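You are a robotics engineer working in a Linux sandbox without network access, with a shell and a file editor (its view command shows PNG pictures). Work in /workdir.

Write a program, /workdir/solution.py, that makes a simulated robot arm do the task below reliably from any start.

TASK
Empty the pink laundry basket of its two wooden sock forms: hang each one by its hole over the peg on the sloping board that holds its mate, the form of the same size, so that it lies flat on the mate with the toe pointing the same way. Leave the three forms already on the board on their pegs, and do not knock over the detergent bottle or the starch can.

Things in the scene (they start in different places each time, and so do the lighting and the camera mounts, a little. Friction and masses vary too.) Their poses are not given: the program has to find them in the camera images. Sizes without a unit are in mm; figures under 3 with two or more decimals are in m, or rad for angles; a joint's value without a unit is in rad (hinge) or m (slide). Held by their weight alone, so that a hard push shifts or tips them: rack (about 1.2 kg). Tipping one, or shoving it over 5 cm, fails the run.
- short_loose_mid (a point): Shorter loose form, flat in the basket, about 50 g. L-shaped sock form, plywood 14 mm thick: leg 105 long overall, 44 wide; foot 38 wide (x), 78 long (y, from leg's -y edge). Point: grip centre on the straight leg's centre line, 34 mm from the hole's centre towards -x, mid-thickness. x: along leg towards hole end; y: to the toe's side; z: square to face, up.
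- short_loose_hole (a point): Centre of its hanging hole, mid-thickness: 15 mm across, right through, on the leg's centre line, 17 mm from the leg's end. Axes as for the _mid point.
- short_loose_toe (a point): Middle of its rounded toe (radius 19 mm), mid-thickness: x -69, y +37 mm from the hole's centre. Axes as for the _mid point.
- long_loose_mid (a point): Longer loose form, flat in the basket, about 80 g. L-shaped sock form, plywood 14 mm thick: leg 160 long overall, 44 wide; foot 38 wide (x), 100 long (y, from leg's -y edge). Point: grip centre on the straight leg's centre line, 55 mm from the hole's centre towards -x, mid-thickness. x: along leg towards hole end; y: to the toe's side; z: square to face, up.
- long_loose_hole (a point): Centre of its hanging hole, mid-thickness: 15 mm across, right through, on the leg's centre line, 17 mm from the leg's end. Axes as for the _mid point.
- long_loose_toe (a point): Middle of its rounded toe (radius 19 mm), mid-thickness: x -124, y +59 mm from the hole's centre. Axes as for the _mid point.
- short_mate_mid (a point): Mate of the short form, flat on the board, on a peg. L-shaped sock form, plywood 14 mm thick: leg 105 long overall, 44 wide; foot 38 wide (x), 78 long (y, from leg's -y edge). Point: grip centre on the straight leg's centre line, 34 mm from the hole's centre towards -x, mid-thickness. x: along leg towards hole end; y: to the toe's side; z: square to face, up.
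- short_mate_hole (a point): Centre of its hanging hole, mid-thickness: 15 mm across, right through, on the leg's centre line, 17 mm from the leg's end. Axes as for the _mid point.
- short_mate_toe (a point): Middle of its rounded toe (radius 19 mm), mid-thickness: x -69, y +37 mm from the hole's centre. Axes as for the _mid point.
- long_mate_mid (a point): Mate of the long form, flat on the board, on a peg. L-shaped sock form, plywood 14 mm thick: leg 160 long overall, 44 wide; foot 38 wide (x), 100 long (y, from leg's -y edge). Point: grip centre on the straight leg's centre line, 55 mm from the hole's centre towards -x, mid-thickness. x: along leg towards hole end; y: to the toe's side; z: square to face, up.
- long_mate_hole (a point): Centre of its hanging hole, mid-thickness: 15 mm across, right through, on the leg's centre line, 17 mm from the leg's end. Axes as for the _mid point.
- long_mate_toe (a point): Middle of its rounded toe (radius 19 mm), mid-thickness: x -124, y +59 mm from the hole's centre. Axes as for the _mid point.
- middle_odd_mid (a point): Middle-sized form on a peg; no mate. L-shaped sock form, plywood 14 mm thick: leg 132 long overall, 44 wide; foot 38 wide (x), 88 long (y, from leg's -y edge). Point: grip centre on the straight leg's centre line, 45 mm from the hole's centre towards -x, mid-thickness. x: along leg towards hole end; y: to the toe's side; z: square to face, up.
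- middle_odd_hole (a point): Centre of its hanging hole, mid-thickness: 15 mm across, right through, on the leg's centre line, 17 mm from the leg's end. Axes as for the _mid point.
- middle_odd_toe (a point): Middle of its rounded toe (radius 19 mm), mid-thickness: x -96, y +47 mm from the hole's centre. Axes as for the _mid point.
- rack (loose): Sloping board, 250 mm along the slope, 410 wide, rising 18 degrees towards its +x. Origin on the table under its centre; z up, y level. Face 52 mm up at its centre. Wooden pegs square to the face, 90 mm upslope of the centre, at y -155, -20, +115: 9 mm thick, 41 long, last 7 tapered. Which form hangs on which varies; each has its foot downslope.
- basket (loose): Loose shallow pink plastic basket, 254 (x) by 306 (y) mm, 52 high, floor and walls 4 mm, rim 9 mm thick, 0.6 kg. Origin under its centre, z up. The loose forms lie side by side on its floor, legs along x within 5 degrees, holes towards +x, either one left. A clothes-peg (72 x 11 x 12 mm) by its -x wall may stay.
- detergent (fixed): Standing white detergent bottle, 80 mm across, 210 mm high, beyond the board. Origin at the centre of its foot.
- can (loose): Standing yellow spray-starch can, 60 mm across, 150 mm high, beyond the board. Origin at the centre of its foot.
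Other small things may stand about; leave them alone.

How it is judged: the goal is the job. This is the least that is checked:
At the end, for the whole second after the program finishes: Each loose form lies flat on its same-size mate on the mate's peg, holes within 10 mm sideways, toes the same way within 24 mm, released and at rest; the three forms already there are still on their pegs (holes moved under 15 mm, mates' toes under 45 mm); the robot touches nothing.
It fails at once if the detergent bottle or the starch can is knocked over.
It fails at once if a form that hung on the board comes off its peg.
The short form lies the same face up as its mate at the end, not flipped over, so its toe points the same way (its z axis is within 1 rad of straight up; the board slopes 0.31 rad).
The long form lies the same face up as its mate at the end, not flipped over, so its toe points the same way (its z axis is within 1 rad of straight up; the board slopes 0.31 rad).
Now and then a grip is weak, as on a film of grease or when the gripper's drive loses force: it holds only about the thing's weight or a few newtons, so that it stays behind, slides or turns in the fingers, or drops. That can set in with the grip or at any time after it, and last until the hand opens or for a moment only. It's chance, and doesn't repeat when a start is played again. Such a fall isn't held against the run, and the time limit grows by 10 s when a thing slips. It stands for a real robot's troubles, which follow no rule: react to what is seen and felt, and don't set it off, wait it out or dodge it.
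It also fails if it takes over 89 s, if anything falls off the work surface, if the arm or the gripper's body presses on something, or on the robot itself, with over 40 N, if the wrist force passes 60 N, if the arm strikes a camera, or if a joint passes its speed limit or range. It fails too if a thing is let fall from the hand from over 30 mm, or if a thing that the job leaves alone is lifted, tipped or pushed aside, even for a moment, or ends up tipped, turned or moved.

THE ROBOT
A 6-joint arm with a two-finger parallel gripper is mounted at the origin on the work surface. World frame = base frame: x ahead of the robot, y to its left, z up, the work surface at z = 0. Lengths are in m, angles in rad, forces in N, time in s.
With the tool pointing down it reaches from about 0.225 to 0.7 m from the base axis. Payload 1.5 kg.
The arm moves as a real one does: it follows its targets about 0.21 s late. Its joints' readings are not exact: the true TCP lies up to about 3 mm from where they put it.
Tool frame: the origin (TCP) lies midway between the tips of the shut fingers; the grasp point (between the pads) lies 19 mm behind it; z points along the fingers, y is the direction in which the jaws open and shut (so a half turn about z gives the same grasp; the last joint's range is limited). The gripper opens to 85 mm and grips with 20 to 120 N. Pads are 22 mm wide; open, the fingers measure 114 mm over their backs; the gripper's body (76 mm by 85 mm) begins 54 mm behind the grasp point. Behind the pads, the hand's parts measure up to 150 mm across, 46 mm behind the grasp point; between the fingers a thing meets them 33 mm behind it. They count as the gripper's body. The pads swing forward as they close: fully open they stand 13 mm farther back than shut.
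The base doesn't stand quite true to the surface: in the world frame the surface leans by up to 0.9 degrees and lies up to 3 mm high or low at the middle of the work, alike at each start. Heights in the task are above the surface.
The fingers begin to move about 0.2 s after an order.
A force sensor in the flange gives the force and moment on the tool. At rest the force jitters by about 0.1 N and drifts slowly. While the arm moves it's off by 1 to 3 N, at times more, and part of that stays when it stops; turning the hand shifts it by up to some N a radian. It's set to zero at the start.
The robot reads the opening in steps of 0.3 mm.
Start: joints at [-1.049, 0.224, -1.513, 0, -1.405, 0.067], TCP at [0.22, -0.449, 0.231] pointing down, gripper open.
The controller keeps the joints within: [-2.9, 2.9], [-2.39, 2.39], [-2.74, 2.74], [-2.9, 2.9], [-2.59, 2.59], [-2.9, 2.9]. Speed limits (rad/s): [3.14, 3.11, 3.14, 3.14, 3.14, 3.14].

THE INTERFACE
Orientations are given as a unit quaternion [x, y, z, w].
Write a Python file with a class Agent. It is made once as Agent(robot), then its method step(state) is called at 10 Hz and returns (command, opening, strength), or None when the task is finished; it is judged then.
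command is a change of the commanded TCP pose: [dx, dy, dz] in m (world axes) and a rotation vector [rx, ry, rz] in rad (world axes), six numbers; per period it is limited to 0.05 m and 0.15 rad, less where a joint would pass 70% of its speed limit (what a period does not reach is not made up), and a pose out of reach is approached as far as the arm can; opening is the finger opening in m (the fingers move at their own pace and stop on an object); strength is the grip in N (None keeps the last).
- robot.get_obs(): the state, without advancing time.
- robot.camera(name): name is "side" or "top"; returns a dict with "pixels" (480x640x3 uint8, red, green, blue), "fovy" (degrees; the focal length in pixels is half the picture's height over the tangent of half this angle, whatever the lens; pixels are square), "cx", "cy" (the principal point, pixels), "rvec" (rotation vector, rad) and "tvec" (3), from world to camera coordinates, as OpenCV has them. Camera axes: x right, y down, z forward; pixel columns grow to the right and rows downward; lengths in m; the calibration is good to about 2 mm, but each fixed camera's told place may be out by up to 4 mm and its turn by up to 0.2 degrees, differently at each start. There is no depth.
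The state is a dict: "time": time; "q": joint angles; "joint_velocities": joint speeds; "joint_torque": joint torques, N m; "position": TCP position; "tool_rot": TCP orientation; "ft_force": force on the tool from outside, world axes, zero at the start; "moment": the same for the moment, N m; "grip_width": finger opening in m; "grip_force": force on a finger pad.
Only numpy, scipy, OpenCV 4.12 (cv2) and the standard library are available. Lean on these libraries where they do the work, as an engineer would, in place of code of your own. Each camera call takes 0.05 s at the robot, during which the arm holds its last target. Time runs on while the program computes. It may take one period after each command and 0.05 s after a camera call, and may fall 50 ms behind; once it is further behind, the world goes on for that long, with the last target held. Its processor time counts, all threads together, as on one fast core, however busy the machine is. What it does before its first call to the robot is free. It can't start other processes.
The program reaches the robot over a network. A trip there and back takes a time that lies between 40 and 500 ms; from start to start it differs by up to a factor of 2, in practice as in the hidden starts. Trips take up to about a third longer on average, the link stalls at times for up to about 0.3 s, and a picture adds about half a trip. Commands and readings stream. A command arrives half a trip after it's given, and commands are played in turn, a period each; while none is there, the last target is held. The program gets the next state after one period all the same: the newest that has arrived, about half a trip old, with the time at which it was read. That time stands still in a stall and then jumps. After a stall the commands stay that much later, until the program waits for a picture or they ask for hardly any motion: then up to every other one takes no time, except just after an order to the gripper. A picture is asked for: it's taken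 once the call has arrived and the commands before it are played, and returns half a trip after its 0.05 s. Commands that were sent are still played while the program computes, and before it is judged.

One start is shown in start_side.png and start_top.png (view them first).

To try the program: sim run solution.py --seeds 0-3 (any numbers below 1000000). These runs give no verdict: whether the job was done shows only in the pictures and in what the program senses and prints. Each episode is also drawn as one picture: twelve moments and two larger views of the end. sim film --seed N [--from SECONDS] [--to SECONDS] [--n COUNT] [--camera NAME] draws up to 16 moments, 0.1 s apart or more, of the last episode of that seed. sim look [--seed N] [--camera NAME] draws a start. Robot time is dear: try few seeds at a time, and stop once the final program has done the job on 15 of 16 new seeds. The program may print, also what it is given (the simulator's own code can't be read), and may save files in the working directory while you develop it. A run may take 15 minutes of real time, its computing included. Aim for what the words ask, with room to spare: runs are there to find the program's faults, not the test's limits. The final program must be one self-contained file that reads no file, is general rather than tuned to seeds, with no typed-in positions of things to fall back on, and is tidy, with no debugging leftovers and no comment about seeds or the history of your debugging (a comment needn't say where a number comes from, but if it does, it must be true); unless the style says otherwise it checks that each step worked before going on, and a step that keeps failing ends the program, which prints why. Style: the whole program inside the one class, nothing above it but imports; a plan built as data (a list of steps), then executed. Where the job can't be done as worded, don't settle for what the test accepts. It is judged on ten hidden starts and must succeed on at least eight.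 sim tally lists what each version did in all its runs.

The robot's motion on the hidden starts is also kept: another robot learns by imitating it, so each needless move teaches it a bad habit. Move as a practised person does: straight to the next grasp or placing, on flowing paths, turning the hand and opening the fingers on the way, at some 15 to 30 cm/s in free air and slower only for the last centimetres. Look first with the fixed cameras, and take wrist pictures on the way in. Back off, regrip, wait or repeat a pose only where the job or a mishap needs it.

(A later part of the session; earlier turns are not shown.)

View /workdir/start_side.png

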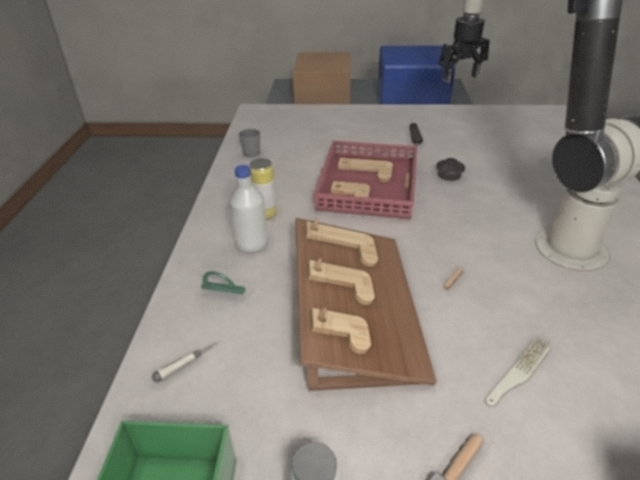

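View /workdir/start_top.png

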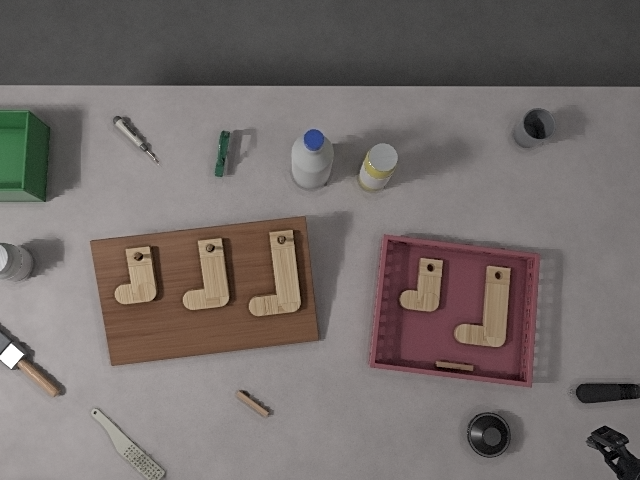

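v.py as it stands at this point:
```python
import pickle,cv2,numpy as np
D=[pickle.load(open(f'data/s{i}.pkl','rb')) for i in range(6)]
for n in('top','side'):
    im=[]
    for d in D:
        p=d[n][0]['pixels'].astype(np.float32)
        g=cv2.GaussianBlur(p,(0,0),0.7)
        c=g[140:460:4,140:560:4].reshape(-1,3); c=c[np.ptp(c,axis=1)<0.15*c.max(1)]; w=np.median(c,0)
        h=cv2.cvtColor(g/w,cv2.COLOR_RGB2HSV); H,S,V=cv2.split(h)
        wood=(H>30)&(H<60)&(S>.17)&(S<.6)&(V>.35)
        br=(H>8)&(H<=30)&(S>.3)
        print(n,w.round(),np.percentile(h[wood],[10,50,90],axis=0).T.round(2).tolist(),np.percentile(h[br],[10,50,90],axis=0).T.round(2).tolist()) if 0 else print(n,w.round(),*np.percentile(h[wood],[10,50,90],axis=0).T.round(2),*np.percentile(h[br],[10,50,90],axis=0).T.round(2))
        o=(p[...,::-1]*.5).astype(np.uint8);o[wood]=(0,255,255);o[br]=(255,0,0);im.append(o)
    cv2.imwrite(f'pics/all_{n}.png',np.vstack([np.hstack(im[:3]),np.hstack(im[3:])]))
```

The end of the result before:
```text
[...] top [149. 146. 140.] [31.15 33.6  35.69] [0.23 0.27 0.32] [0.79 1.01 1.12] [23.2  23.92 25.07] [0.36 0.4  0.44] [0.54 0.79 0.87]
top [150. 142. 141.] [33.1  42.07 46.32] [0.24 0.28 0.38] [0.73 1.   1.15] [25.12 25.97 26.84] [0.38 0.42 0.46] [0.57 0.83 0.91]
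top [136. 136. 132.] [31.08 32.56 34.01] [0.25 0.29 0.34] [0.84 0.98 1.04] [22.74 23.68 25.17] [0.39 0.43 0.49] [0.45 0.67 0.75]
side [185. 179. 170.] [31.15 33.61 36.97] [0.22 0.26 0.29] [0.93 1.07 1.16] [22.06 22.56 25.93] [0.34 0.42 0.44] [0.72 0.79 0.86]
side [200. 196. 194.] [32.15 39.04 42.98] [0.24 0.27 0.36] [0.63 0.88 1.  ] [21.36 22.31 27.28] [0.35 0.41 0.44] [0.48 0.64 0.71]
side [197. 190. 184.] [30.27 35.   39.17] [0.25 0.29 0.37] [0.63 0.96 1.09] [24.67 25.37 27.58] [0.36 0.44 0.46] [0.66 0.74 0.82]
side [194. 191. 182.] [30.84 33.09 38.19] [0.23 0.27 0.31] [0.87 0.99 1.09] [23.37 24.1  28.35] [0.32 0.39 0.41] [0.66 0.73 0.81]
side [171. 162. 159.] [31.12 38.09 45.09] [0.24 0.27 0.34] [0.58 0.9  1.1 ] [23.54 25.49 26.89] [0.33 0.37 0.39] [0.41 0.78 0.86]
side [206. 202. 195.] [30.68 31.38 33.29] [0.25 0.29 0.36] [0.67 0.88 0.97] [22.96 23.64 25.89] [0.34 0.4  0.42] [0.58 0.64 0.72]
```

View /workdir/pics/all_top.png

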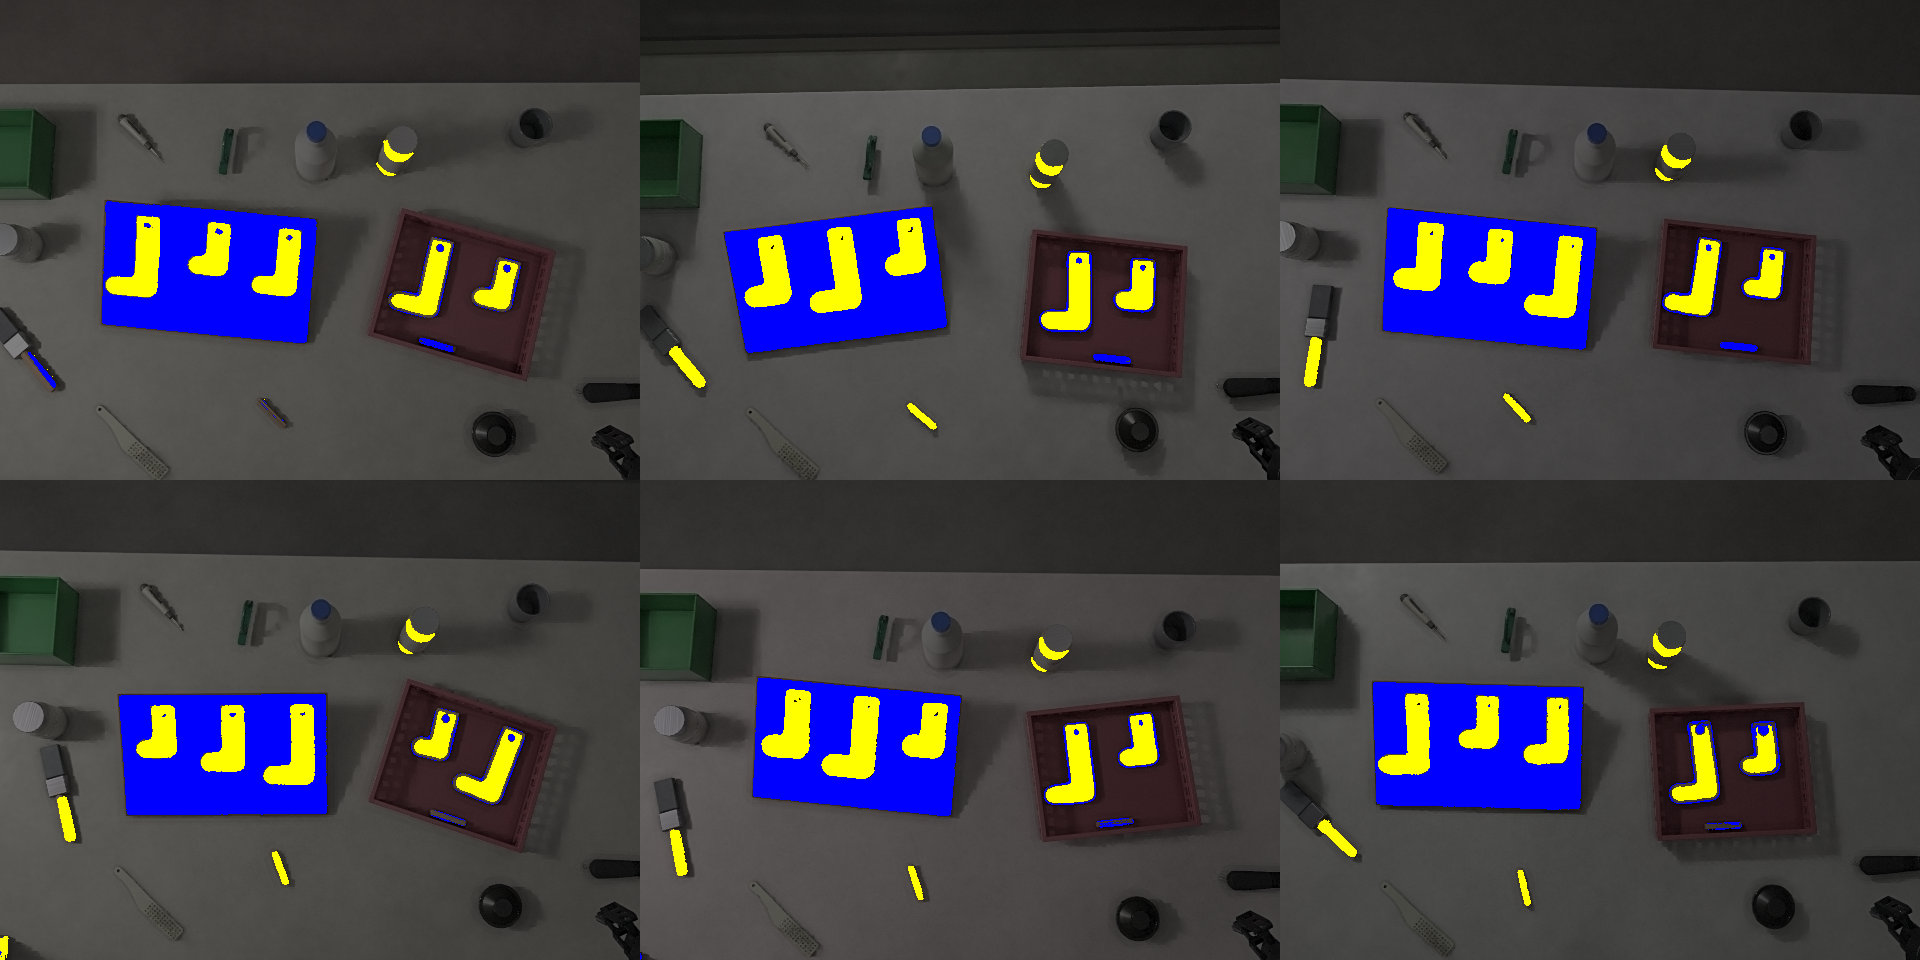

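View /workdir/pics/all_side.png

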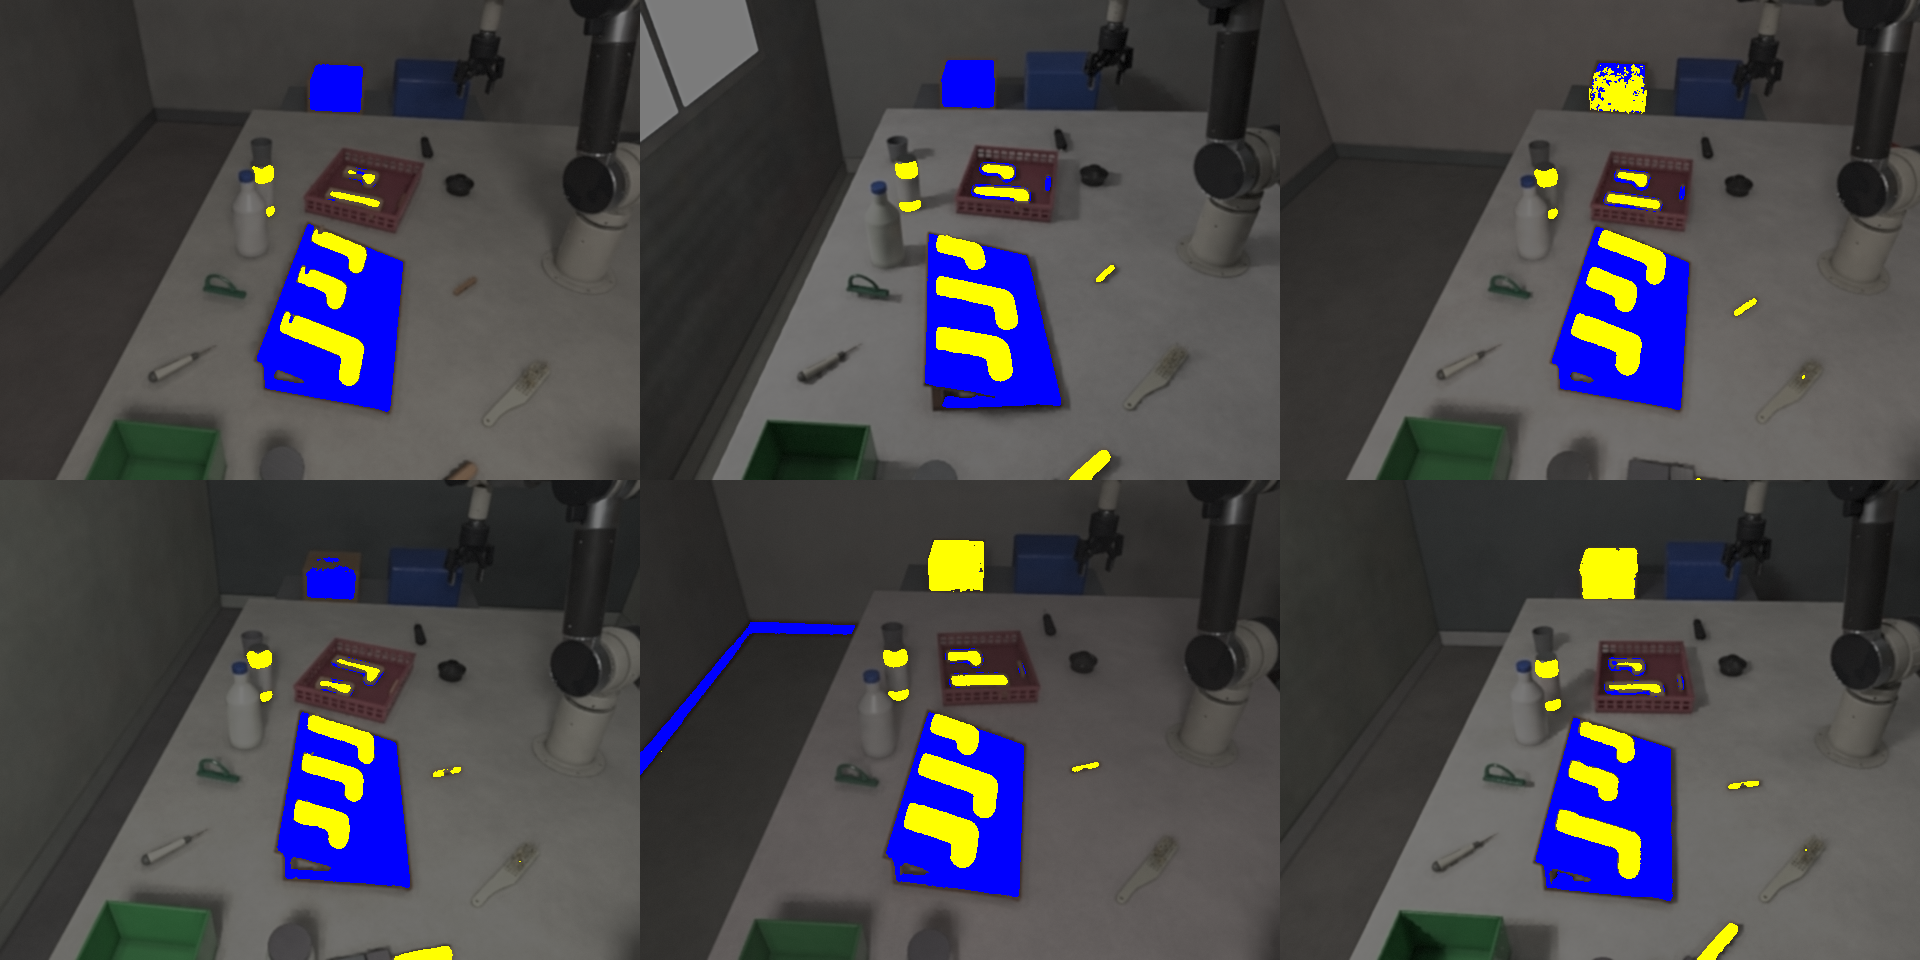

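```bash
cd /workdir; cat > proto.py <<'E'
import pickle,cv2,numpy as np,time
from types import SimpleNamespace as NS
from scipy.spatial.transform import Rotation as Ro
from scipy.optimize import least_squares
np.set_printoptions(precision=2,suppress=True,linewidth=170)
F={'short':(-.069,.037),'middle':(-.096,.047),'long':(-.124,.059)}
def pose(p=(0,0,0),r=(0,0,0)):
    T=np.eye(4);T[:3,:3]=cv2.Rodrigues(np.array(r,float))[0];T[:3,3]=p;return T
def ap(T,P): return P@T[:3,:3].T+T[:3,3]
def outline(poly,step):
    P=[];N=[]
    for a,b in zip(poly,np.roll(poly,-1,0)):
        L=np.linalg.norm(b-a)
        if L<1e-6: continue
        n=max(1,round(L/step));t=(np.arange(n)+.5)/n
        P+=list(a+t[:,None]*(b-a));N+=[((b-a)[1]/L,-(b-a)[0]/L)]*n
    return np.c_[P,np.zeros(len(P))],np.c_[N,np.zeros(len(P))]
def fpoly(k):
    x,y=F[k];arc=lambda c,a,b,n:[(c[0]+.019*np.cos(t),c[1]+.019*np.sin(t)) for t in np.linspace(a,b,n)]
    return np.array([(.017,-.022),(.017,.022),(x+.019,.022)]+arc((x,y),0,np.pi,15)+arc((x,-.003),np.pi,1.5*np.pi,8))
SH={k:(*outline(fpoly(k),.004),.014) for k in F}
SH['board']=(*outline(np.array([(1,-1),(1,1),(-1,1),(-1,-1)])*[.125,.205],.008),.010)
def view(c):
    v=NS();v.T=pose(c['tvec'],c['rvec']);v.f=240/np.tan(np.radians(c['fovy'])/2);v.c=np.array([c['cx'],c['cy']]);v.eye=np.linalg.inv(v.T)[:3,3];v.k=0
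    p=c['pixels'].astype(np.float32);s=p[140::4,140:560:4].reshape(-1,3);p/=np.median(s[np.ptp(s,axis=1)<.15*s.max(1)],0)
    v.img=p;g=cv2.GaussianBlur(p,(0,0),.7);H,S,V=cv2.split(cv2.cvtColor(g,cv2.COLOR_RGB2HSV))
    warm=(H>10)&(H<55)&(S>.15)&(V>.2)
    cs=max(cv2.findContours(cv2.morphologyEx(warm.astype(np.uint8),cv2.MORPH_OPEN,np.ones((3,3))),0,1)[0],key=cv2.contourArea);v.cs=cs[:,0]
    m=cv2.drawContours(np.zeros((480,640),np.uint8),[cs],0,1,-1)>0
    r=np.clip(255*g[...,1]/(g[...,0]+1e-3),0,255).astype(np.uint8);th=cv2.threshold(r[m],0,1,cv2.THRESH_OTSU)[0];v.th=th/255
    v.wood=(warm&(r>th)&(V>.4)).astype(np.float32);v.warm=warm.astype(np.float32);v.raw=c['pixels'];return v
def proj(v,P):
    q=ap(v.T,P);u=q[:,:2]/q[:,2:];return u*(1+v.k*(u*u).sum(1,keepdims=True))*v.f+v.c
def back(v,uv,T):
    M=np.linalg.inv(v.T@T);d=np.c_[(uv-v.c)/v.f,np.ones(len(uv))]@M[:3,:3].T;return M[:3,3]-d*(M[2,3]/d[:,2:])
def edges(v,k,T,R):
    P,N,th=SH[k];e=ap(np.linalg.inv(T),v.eye)-P;e/=np.linalg.norm(e,axis=1)[:,None];side=(e*N).sum(1)
    P=P.copy();P[side>0,2]=-th
    u=proj(v,ap(T,P));t=proj(v,ap(T,P+1e-3*np.cross([0,0,1],N)))-u;n=np.c_[-t[:,1],t[:,0]];n/=np.linalg.norm(n,axis=1)[:,None]
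    s=np.arange(-R-3,R+3.1,.5);g=(u[:,None]+s[None,:,None]*n[:,None]).astype(np.float32)
    col=cv2.remap(v.img,g,None,cv2.INTER_CUBIC);m=cv2.remap(v.warm if k=='board' else v.wood,g,None,cv2.INTER_LINEAR)
    gr=np.linalg.norm(col[:,7:-5]-col[:,5:-7],axis=2)
    sc=gr*m[:,:-12]*(1-m[:,12:]);pk=(gr[:,1:-1]>=gr[:,2:])&(gr[:,1:-1]>gr[:,:-2]);sc=sc[:,1:-1]*pk
    j=sc.argmax(1);i=np.arange(len(P));ok=sc[i,j]>.04;a,b,c=gr[i,j],gr[i,j+1],gr[i,j+2]
    off=s[j+7]+.25*(a-c)/(a-2*b+c-1e-9)
    w=np.where(side>.03,.3 if k!='board' else 0.02,1)
    return P[ok],(u+off[:,None]*n)[ok],n[ok],w[ok]
def res(v,T,E): return ((proj(v,ap(T,E[0]))-E[1])*E[2]).sum(1)*E[3]
def fit(v,k,fn,x,Rs=(6,3,2)):
    for R in Rs:
        E=edges(v,k,fn(x),R);r=least_squares(lambda x:res(v,fn(x),E),x,loss='soft_l1',f_scale=.3);x=r.x
    return x,len(E[0])/len(SH[k][0]),np.std(r.fun)
flat=lambda x,z:pose((x[0],x[1],z),(0,0,x[2]))
bp=lambda x:flat(x,.052)@pose(r=(0,-np.radians(18),0))
def scene(v):
    q=back(v,v.cs,pose((0,0,.052)));(cx,cy),(w,h),a=cv2.minAreaRect(q[:,:2].astype(np.float32));x=np.array([cx,cy,np.radians((a+45)%90-45)])
    x,c,e=fit(v,'board',bp,x,(10,4,2));B=bp(x);print('board',x*[1e3,1e3,57.3],round(c,2),round(e,2),v.th);out=[('board',x,None)]
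    n,l,st,ce=cv2.connectedComponentsWithStats(v.wood.astype(np.uint8))
    for i in range(1,n):
        if st[i,4]<1100: continue
        uv=np.argwhere(l==i)[:,::-1];q=back(v,uv,B@pose((0,0,.014)));on=abs(q[:,1].mean())<.2;S=B if on else pose((0,0,.004));q=back(v,uv,S@pose((0,0,.014)))
        best=None
        for k in F:
            M=cv2.moments((fpoly(k)*1e3).astype(np.float32));c0=np.array([M['m10'],M['m01'],0])/M['m00']/1e3
            for a in (-.25,0,.25):
                x0=np.r_[(q.mean(0)-ap(pose(r=(0,0,a)),c0))[:2],a];r=fit(v,k,lambda x:S@flat(x,.014),x0)
                if best is None or r[1]>best[1][1]:best=(k,r)
        print('  ',on,best[0],best[1][0]*[1e3,1e3,57.3],np.array(best[1][1:]))
        if best[1][1]>.7: out.append((best[0],best[1][0],on))
    return out
if __name__=='__main__':
  A=[]
  for i in range(6):
    d=pickle.load(open(f'data/s{i}.pkl','rb'));vs=[view(d[n][0]) for n in('top','side')];o=scene(vs[0]);A.append((vs,o))
  for vs,o in A:
    T0=[v.T.copy() for v in vs]
    def Ts(x):
        S=pose((.5,0,x[0]),(x[1],x[2],0))@pose((-.5,0,0));X=x[17:].reshape(-1,3);B=S@bp(X[0])
        for j,v in enumerate(vs): v.k=x[3+j];v.T=pose(x[5+6*j:8+6*j],x[8+6*j:11+6*j])@T0[j]
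        return [B]+[(B if on else S@pose((0,0,.004)))@flat(xx,.014) for (k,_,on),xx in zip(o[1:],X[1:])]
    x=np.r_[np.zeros(17),np.concatenate([a[1] for a in o])]
    for R in (5,3,2):
        E=[[edges(v,a[0],T,R) for v in vs] for a,T in zip(o,Ts(x))]
        f=lambda x:np.concatenate([res(v,T,e) for T,ee in zip(Ts(x),E) for v,e in zip(vs,ee)]+[x[5:17]/np.tile(np.repeat([.002,.0017],3),2)*.5])
        r=least_squares(f,x,loss='soft_l1',f_scale=.4,x_scale='jac');x=r.x
    print('z',round(x[0]*1e3,1),'lean',np.degrees(x[1:3]),'k',x[3:5]*100,x[5:17]*1e3,np.std(r.fun).round(2))
    print('     ',[ (xx*[1e3,1e3,57.3]).round(1).tolist() for a,xx in zip(o,x[17:].reshape(-1,3)) if a[2]])
  ims=[]
  for j,v in enumerate(vs):
    im=cv2.resize(v.raw[...,::-1],None,fx=4,fy=4,interpolation=cv2.INTER_CUBIC)
    for T,ee in zip(Ts(x),E):
        for a,b in zip(ee[j][1],proj(v,ap(T,ee[j][0]))):
            cv2.circle(im,tuple((a*4+1.5).round().astype(int)),1,(0,255,0),-1);cv2.circle(im,tuple((b*4+1.5).round().astype(int)),1,(255,0,0),-1)
    ims.append(im)
  cv2.imwrite('pics/z.png',np.vstack([ims[0][760:1480,300:2200],ims[1][600:1720,300:2200]]))
E
python3 proto.py
```

View /workdir/pics/z.png

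```text
board [546.64 219.44  -5.66] 1.0 0.43 0.8
   True long [ 86.44 115.63  -0.3 ] [0.99 0.25]
   True short [ 86.57 -20.72  -0.41] [0.99 0.16]
   True middle [  86.47 -156.86   -0.49] [1.   0.17]
   False long [ 598.91 -246.27  -14.69] [1.  0.1]
   False short [ 556.52 -378.93  -15.51] [0.99 0.13]
board [533.49 254.79   6.72] 1.0 0.71 0.803921568627451
   True short [  85.68 -156.81   -0.41] [0.99 0.1 ]
   True long [ 86.63 -21.06  -0.71] [0.98 0.14]
   True middle [ 88.02 114.92  -0.81] [0.98 0.21]
   False long [ 568.27 -235.02   -3.34] [1.   0.12]
   False short [ 550.05 -363.94   -5.89] [0.99 0.2 ]
board [528.62 219.76  -4.61] 1.0 0.44 0.8
   True middle [ 86.8  115.64  -0.43] [0.98 0.19]
   True short [ 86.95 -20.47  -0.29] [0.98 0.15]
   True long [  86.88 -156.63   -0.32] [0.99 0.21]
   False long [ 608.09 -230.12   -8.96] [0.99 0.14]
   False short [ 590.63 -362.49   -7.22] [0.99 0.14]
board [514.86 213.84   1.48] 1.0 0.57 0.807843137254902
   True short [ 55.74 -24.22  -8.51] [0.81 0.57]
   True short [ 87.09 115.95  -0.58] [0.99 0.2 ]
   True middle [ 87.21 -20.21  -0.28] [0.99 0.15]
   True long [  87.56 -156.07   -0.07] [0.99 0.16]
   False short [ 604.55 -234.94  -13.92] [1.   0.18]
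   False long [ 568.11 -368.19  -21.47] [1.  0.1]
board [555.99 227.28  -5.05] 1.0 0.36 0.8352941176470589
   True middle [ 86.48 115.3   -0.36] [0.93 0.22]
   True long [ 86.39 -20.22  -0.17] [0.99 0.16]
   True short [  86.74 -155.87   -0.4 ] [1.   0.16]
   False short [ 618.31 -357.73    6.56] [0.99 0.14]
   False long [ 597.19 -224.17    5.43] [1.   0.12]
board [543.39 241.51  -2.27] 0.88 0.63 0.796078431372549
   True long [ 68.02 -20.28  -1.95] [0.26 0.15]
   True long [ 94.68 115.87  -0.15] [0.98 0.27]
   True short [ 94.64 -20.38  -0.55] [0.99 0.15]
   True middle [  94.38 -155.41   -0.21] [0.99 0.1 ]
   False long [ 583.09 -204.83    4.94] [1.   0.19]
   False short [ 579.74 -336.05    3.07] [1.   0.17]
z -1.3 lean [ 0.97 -0.4 ] k [-2.74 -2.97] [-0.17 -2.3   0.4   0.17 -0.46  0.91  2.66 -0.14 -0.08  0.71  0.07  0.29] 0.34
      [[86.4, 116.0, -0.0], [86.5, -19.9, -0.2], [86.5, -156.0, -0.3]]
z 3.1 lean [ 1.05 -0.33] k [-3.89 -4.1 ] [ 0.9   0.36  0.46 -1.6  -0.74 -0.6  -0.36  0.06 -1.08  2.98 -0.08  1.29] 0.38
      [[85.6, -156.0, -0.1], [86.4, -20.6, -0.3], [86.9, 114.9, -0.4]]
z -1.8 lean [ 0.63 -0.72] k [-0.63 -3.05] [ 0.57 -0.3  -2.29 -0.22 -1.81  2.23  0.03  2.77  0.43  0.61 -1.13 -0.32] 0.22
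      [[87.1, 116.0, -0.1], [87.2, -19.6, -0.2], [87.0, -154.9, -0.1]]
z 1.0 lean [ 0.39 -0.27] k [-1.92 -5.36] [ 1.49 -0.77 -0.88  0.03 -3.19  0.65  0.52  2.49 -0.47  2.1  -0.04  0.15] 0.32
      [[59.2, -19.5, -0.9], [87.0, 115.7, -0.7], [86.6, -19.9, -0.4], [86.4, -155.1, -0.0]]
z -5.7 lean [0.64 0.02] k [-1.65  0.32] [-4.12 -0.01 -0.44 -0.12 -0.23  2.4  -0.01 -0.58  3.44 -0.35 -2.16 -0.75] 0.24
      [[86.8, 115.8, -0.2], [86.4, -20.1, -0.2], [86.8, -156.0, -0.4]]
z -0.6 lean [ 0.78 -0.61] k [-1.87 -8.14] [ 0.98 -0.32  2.91 -0.42  0.5   2.68  0.42 -0.59 -4.56  1.18 -1.38 -0.22] 0.42
      [[94.7, 115.5, -0.3], [94.9, -20.2, -0.5], [94.6, -155.4, -0.1]]
numpy/_core/_methods.py:222: RuntimeWarning: Degrees of freedom <= 0 for slice
  ret = _var(a, axis=axis, dtype=dtype, out=out, ddof=ddof,
numpy/_core/_methods.py:180: RuntimeWarning: invalid value encountered in divide
  arrmean = um.true_divide(arrmean, div, out=arrmean,
numpy/_core/_methods.py:214: RuntimeWarning: invalid value encountered in scalar divide
  ret = ret.dtype.type(ret / rcount)
```

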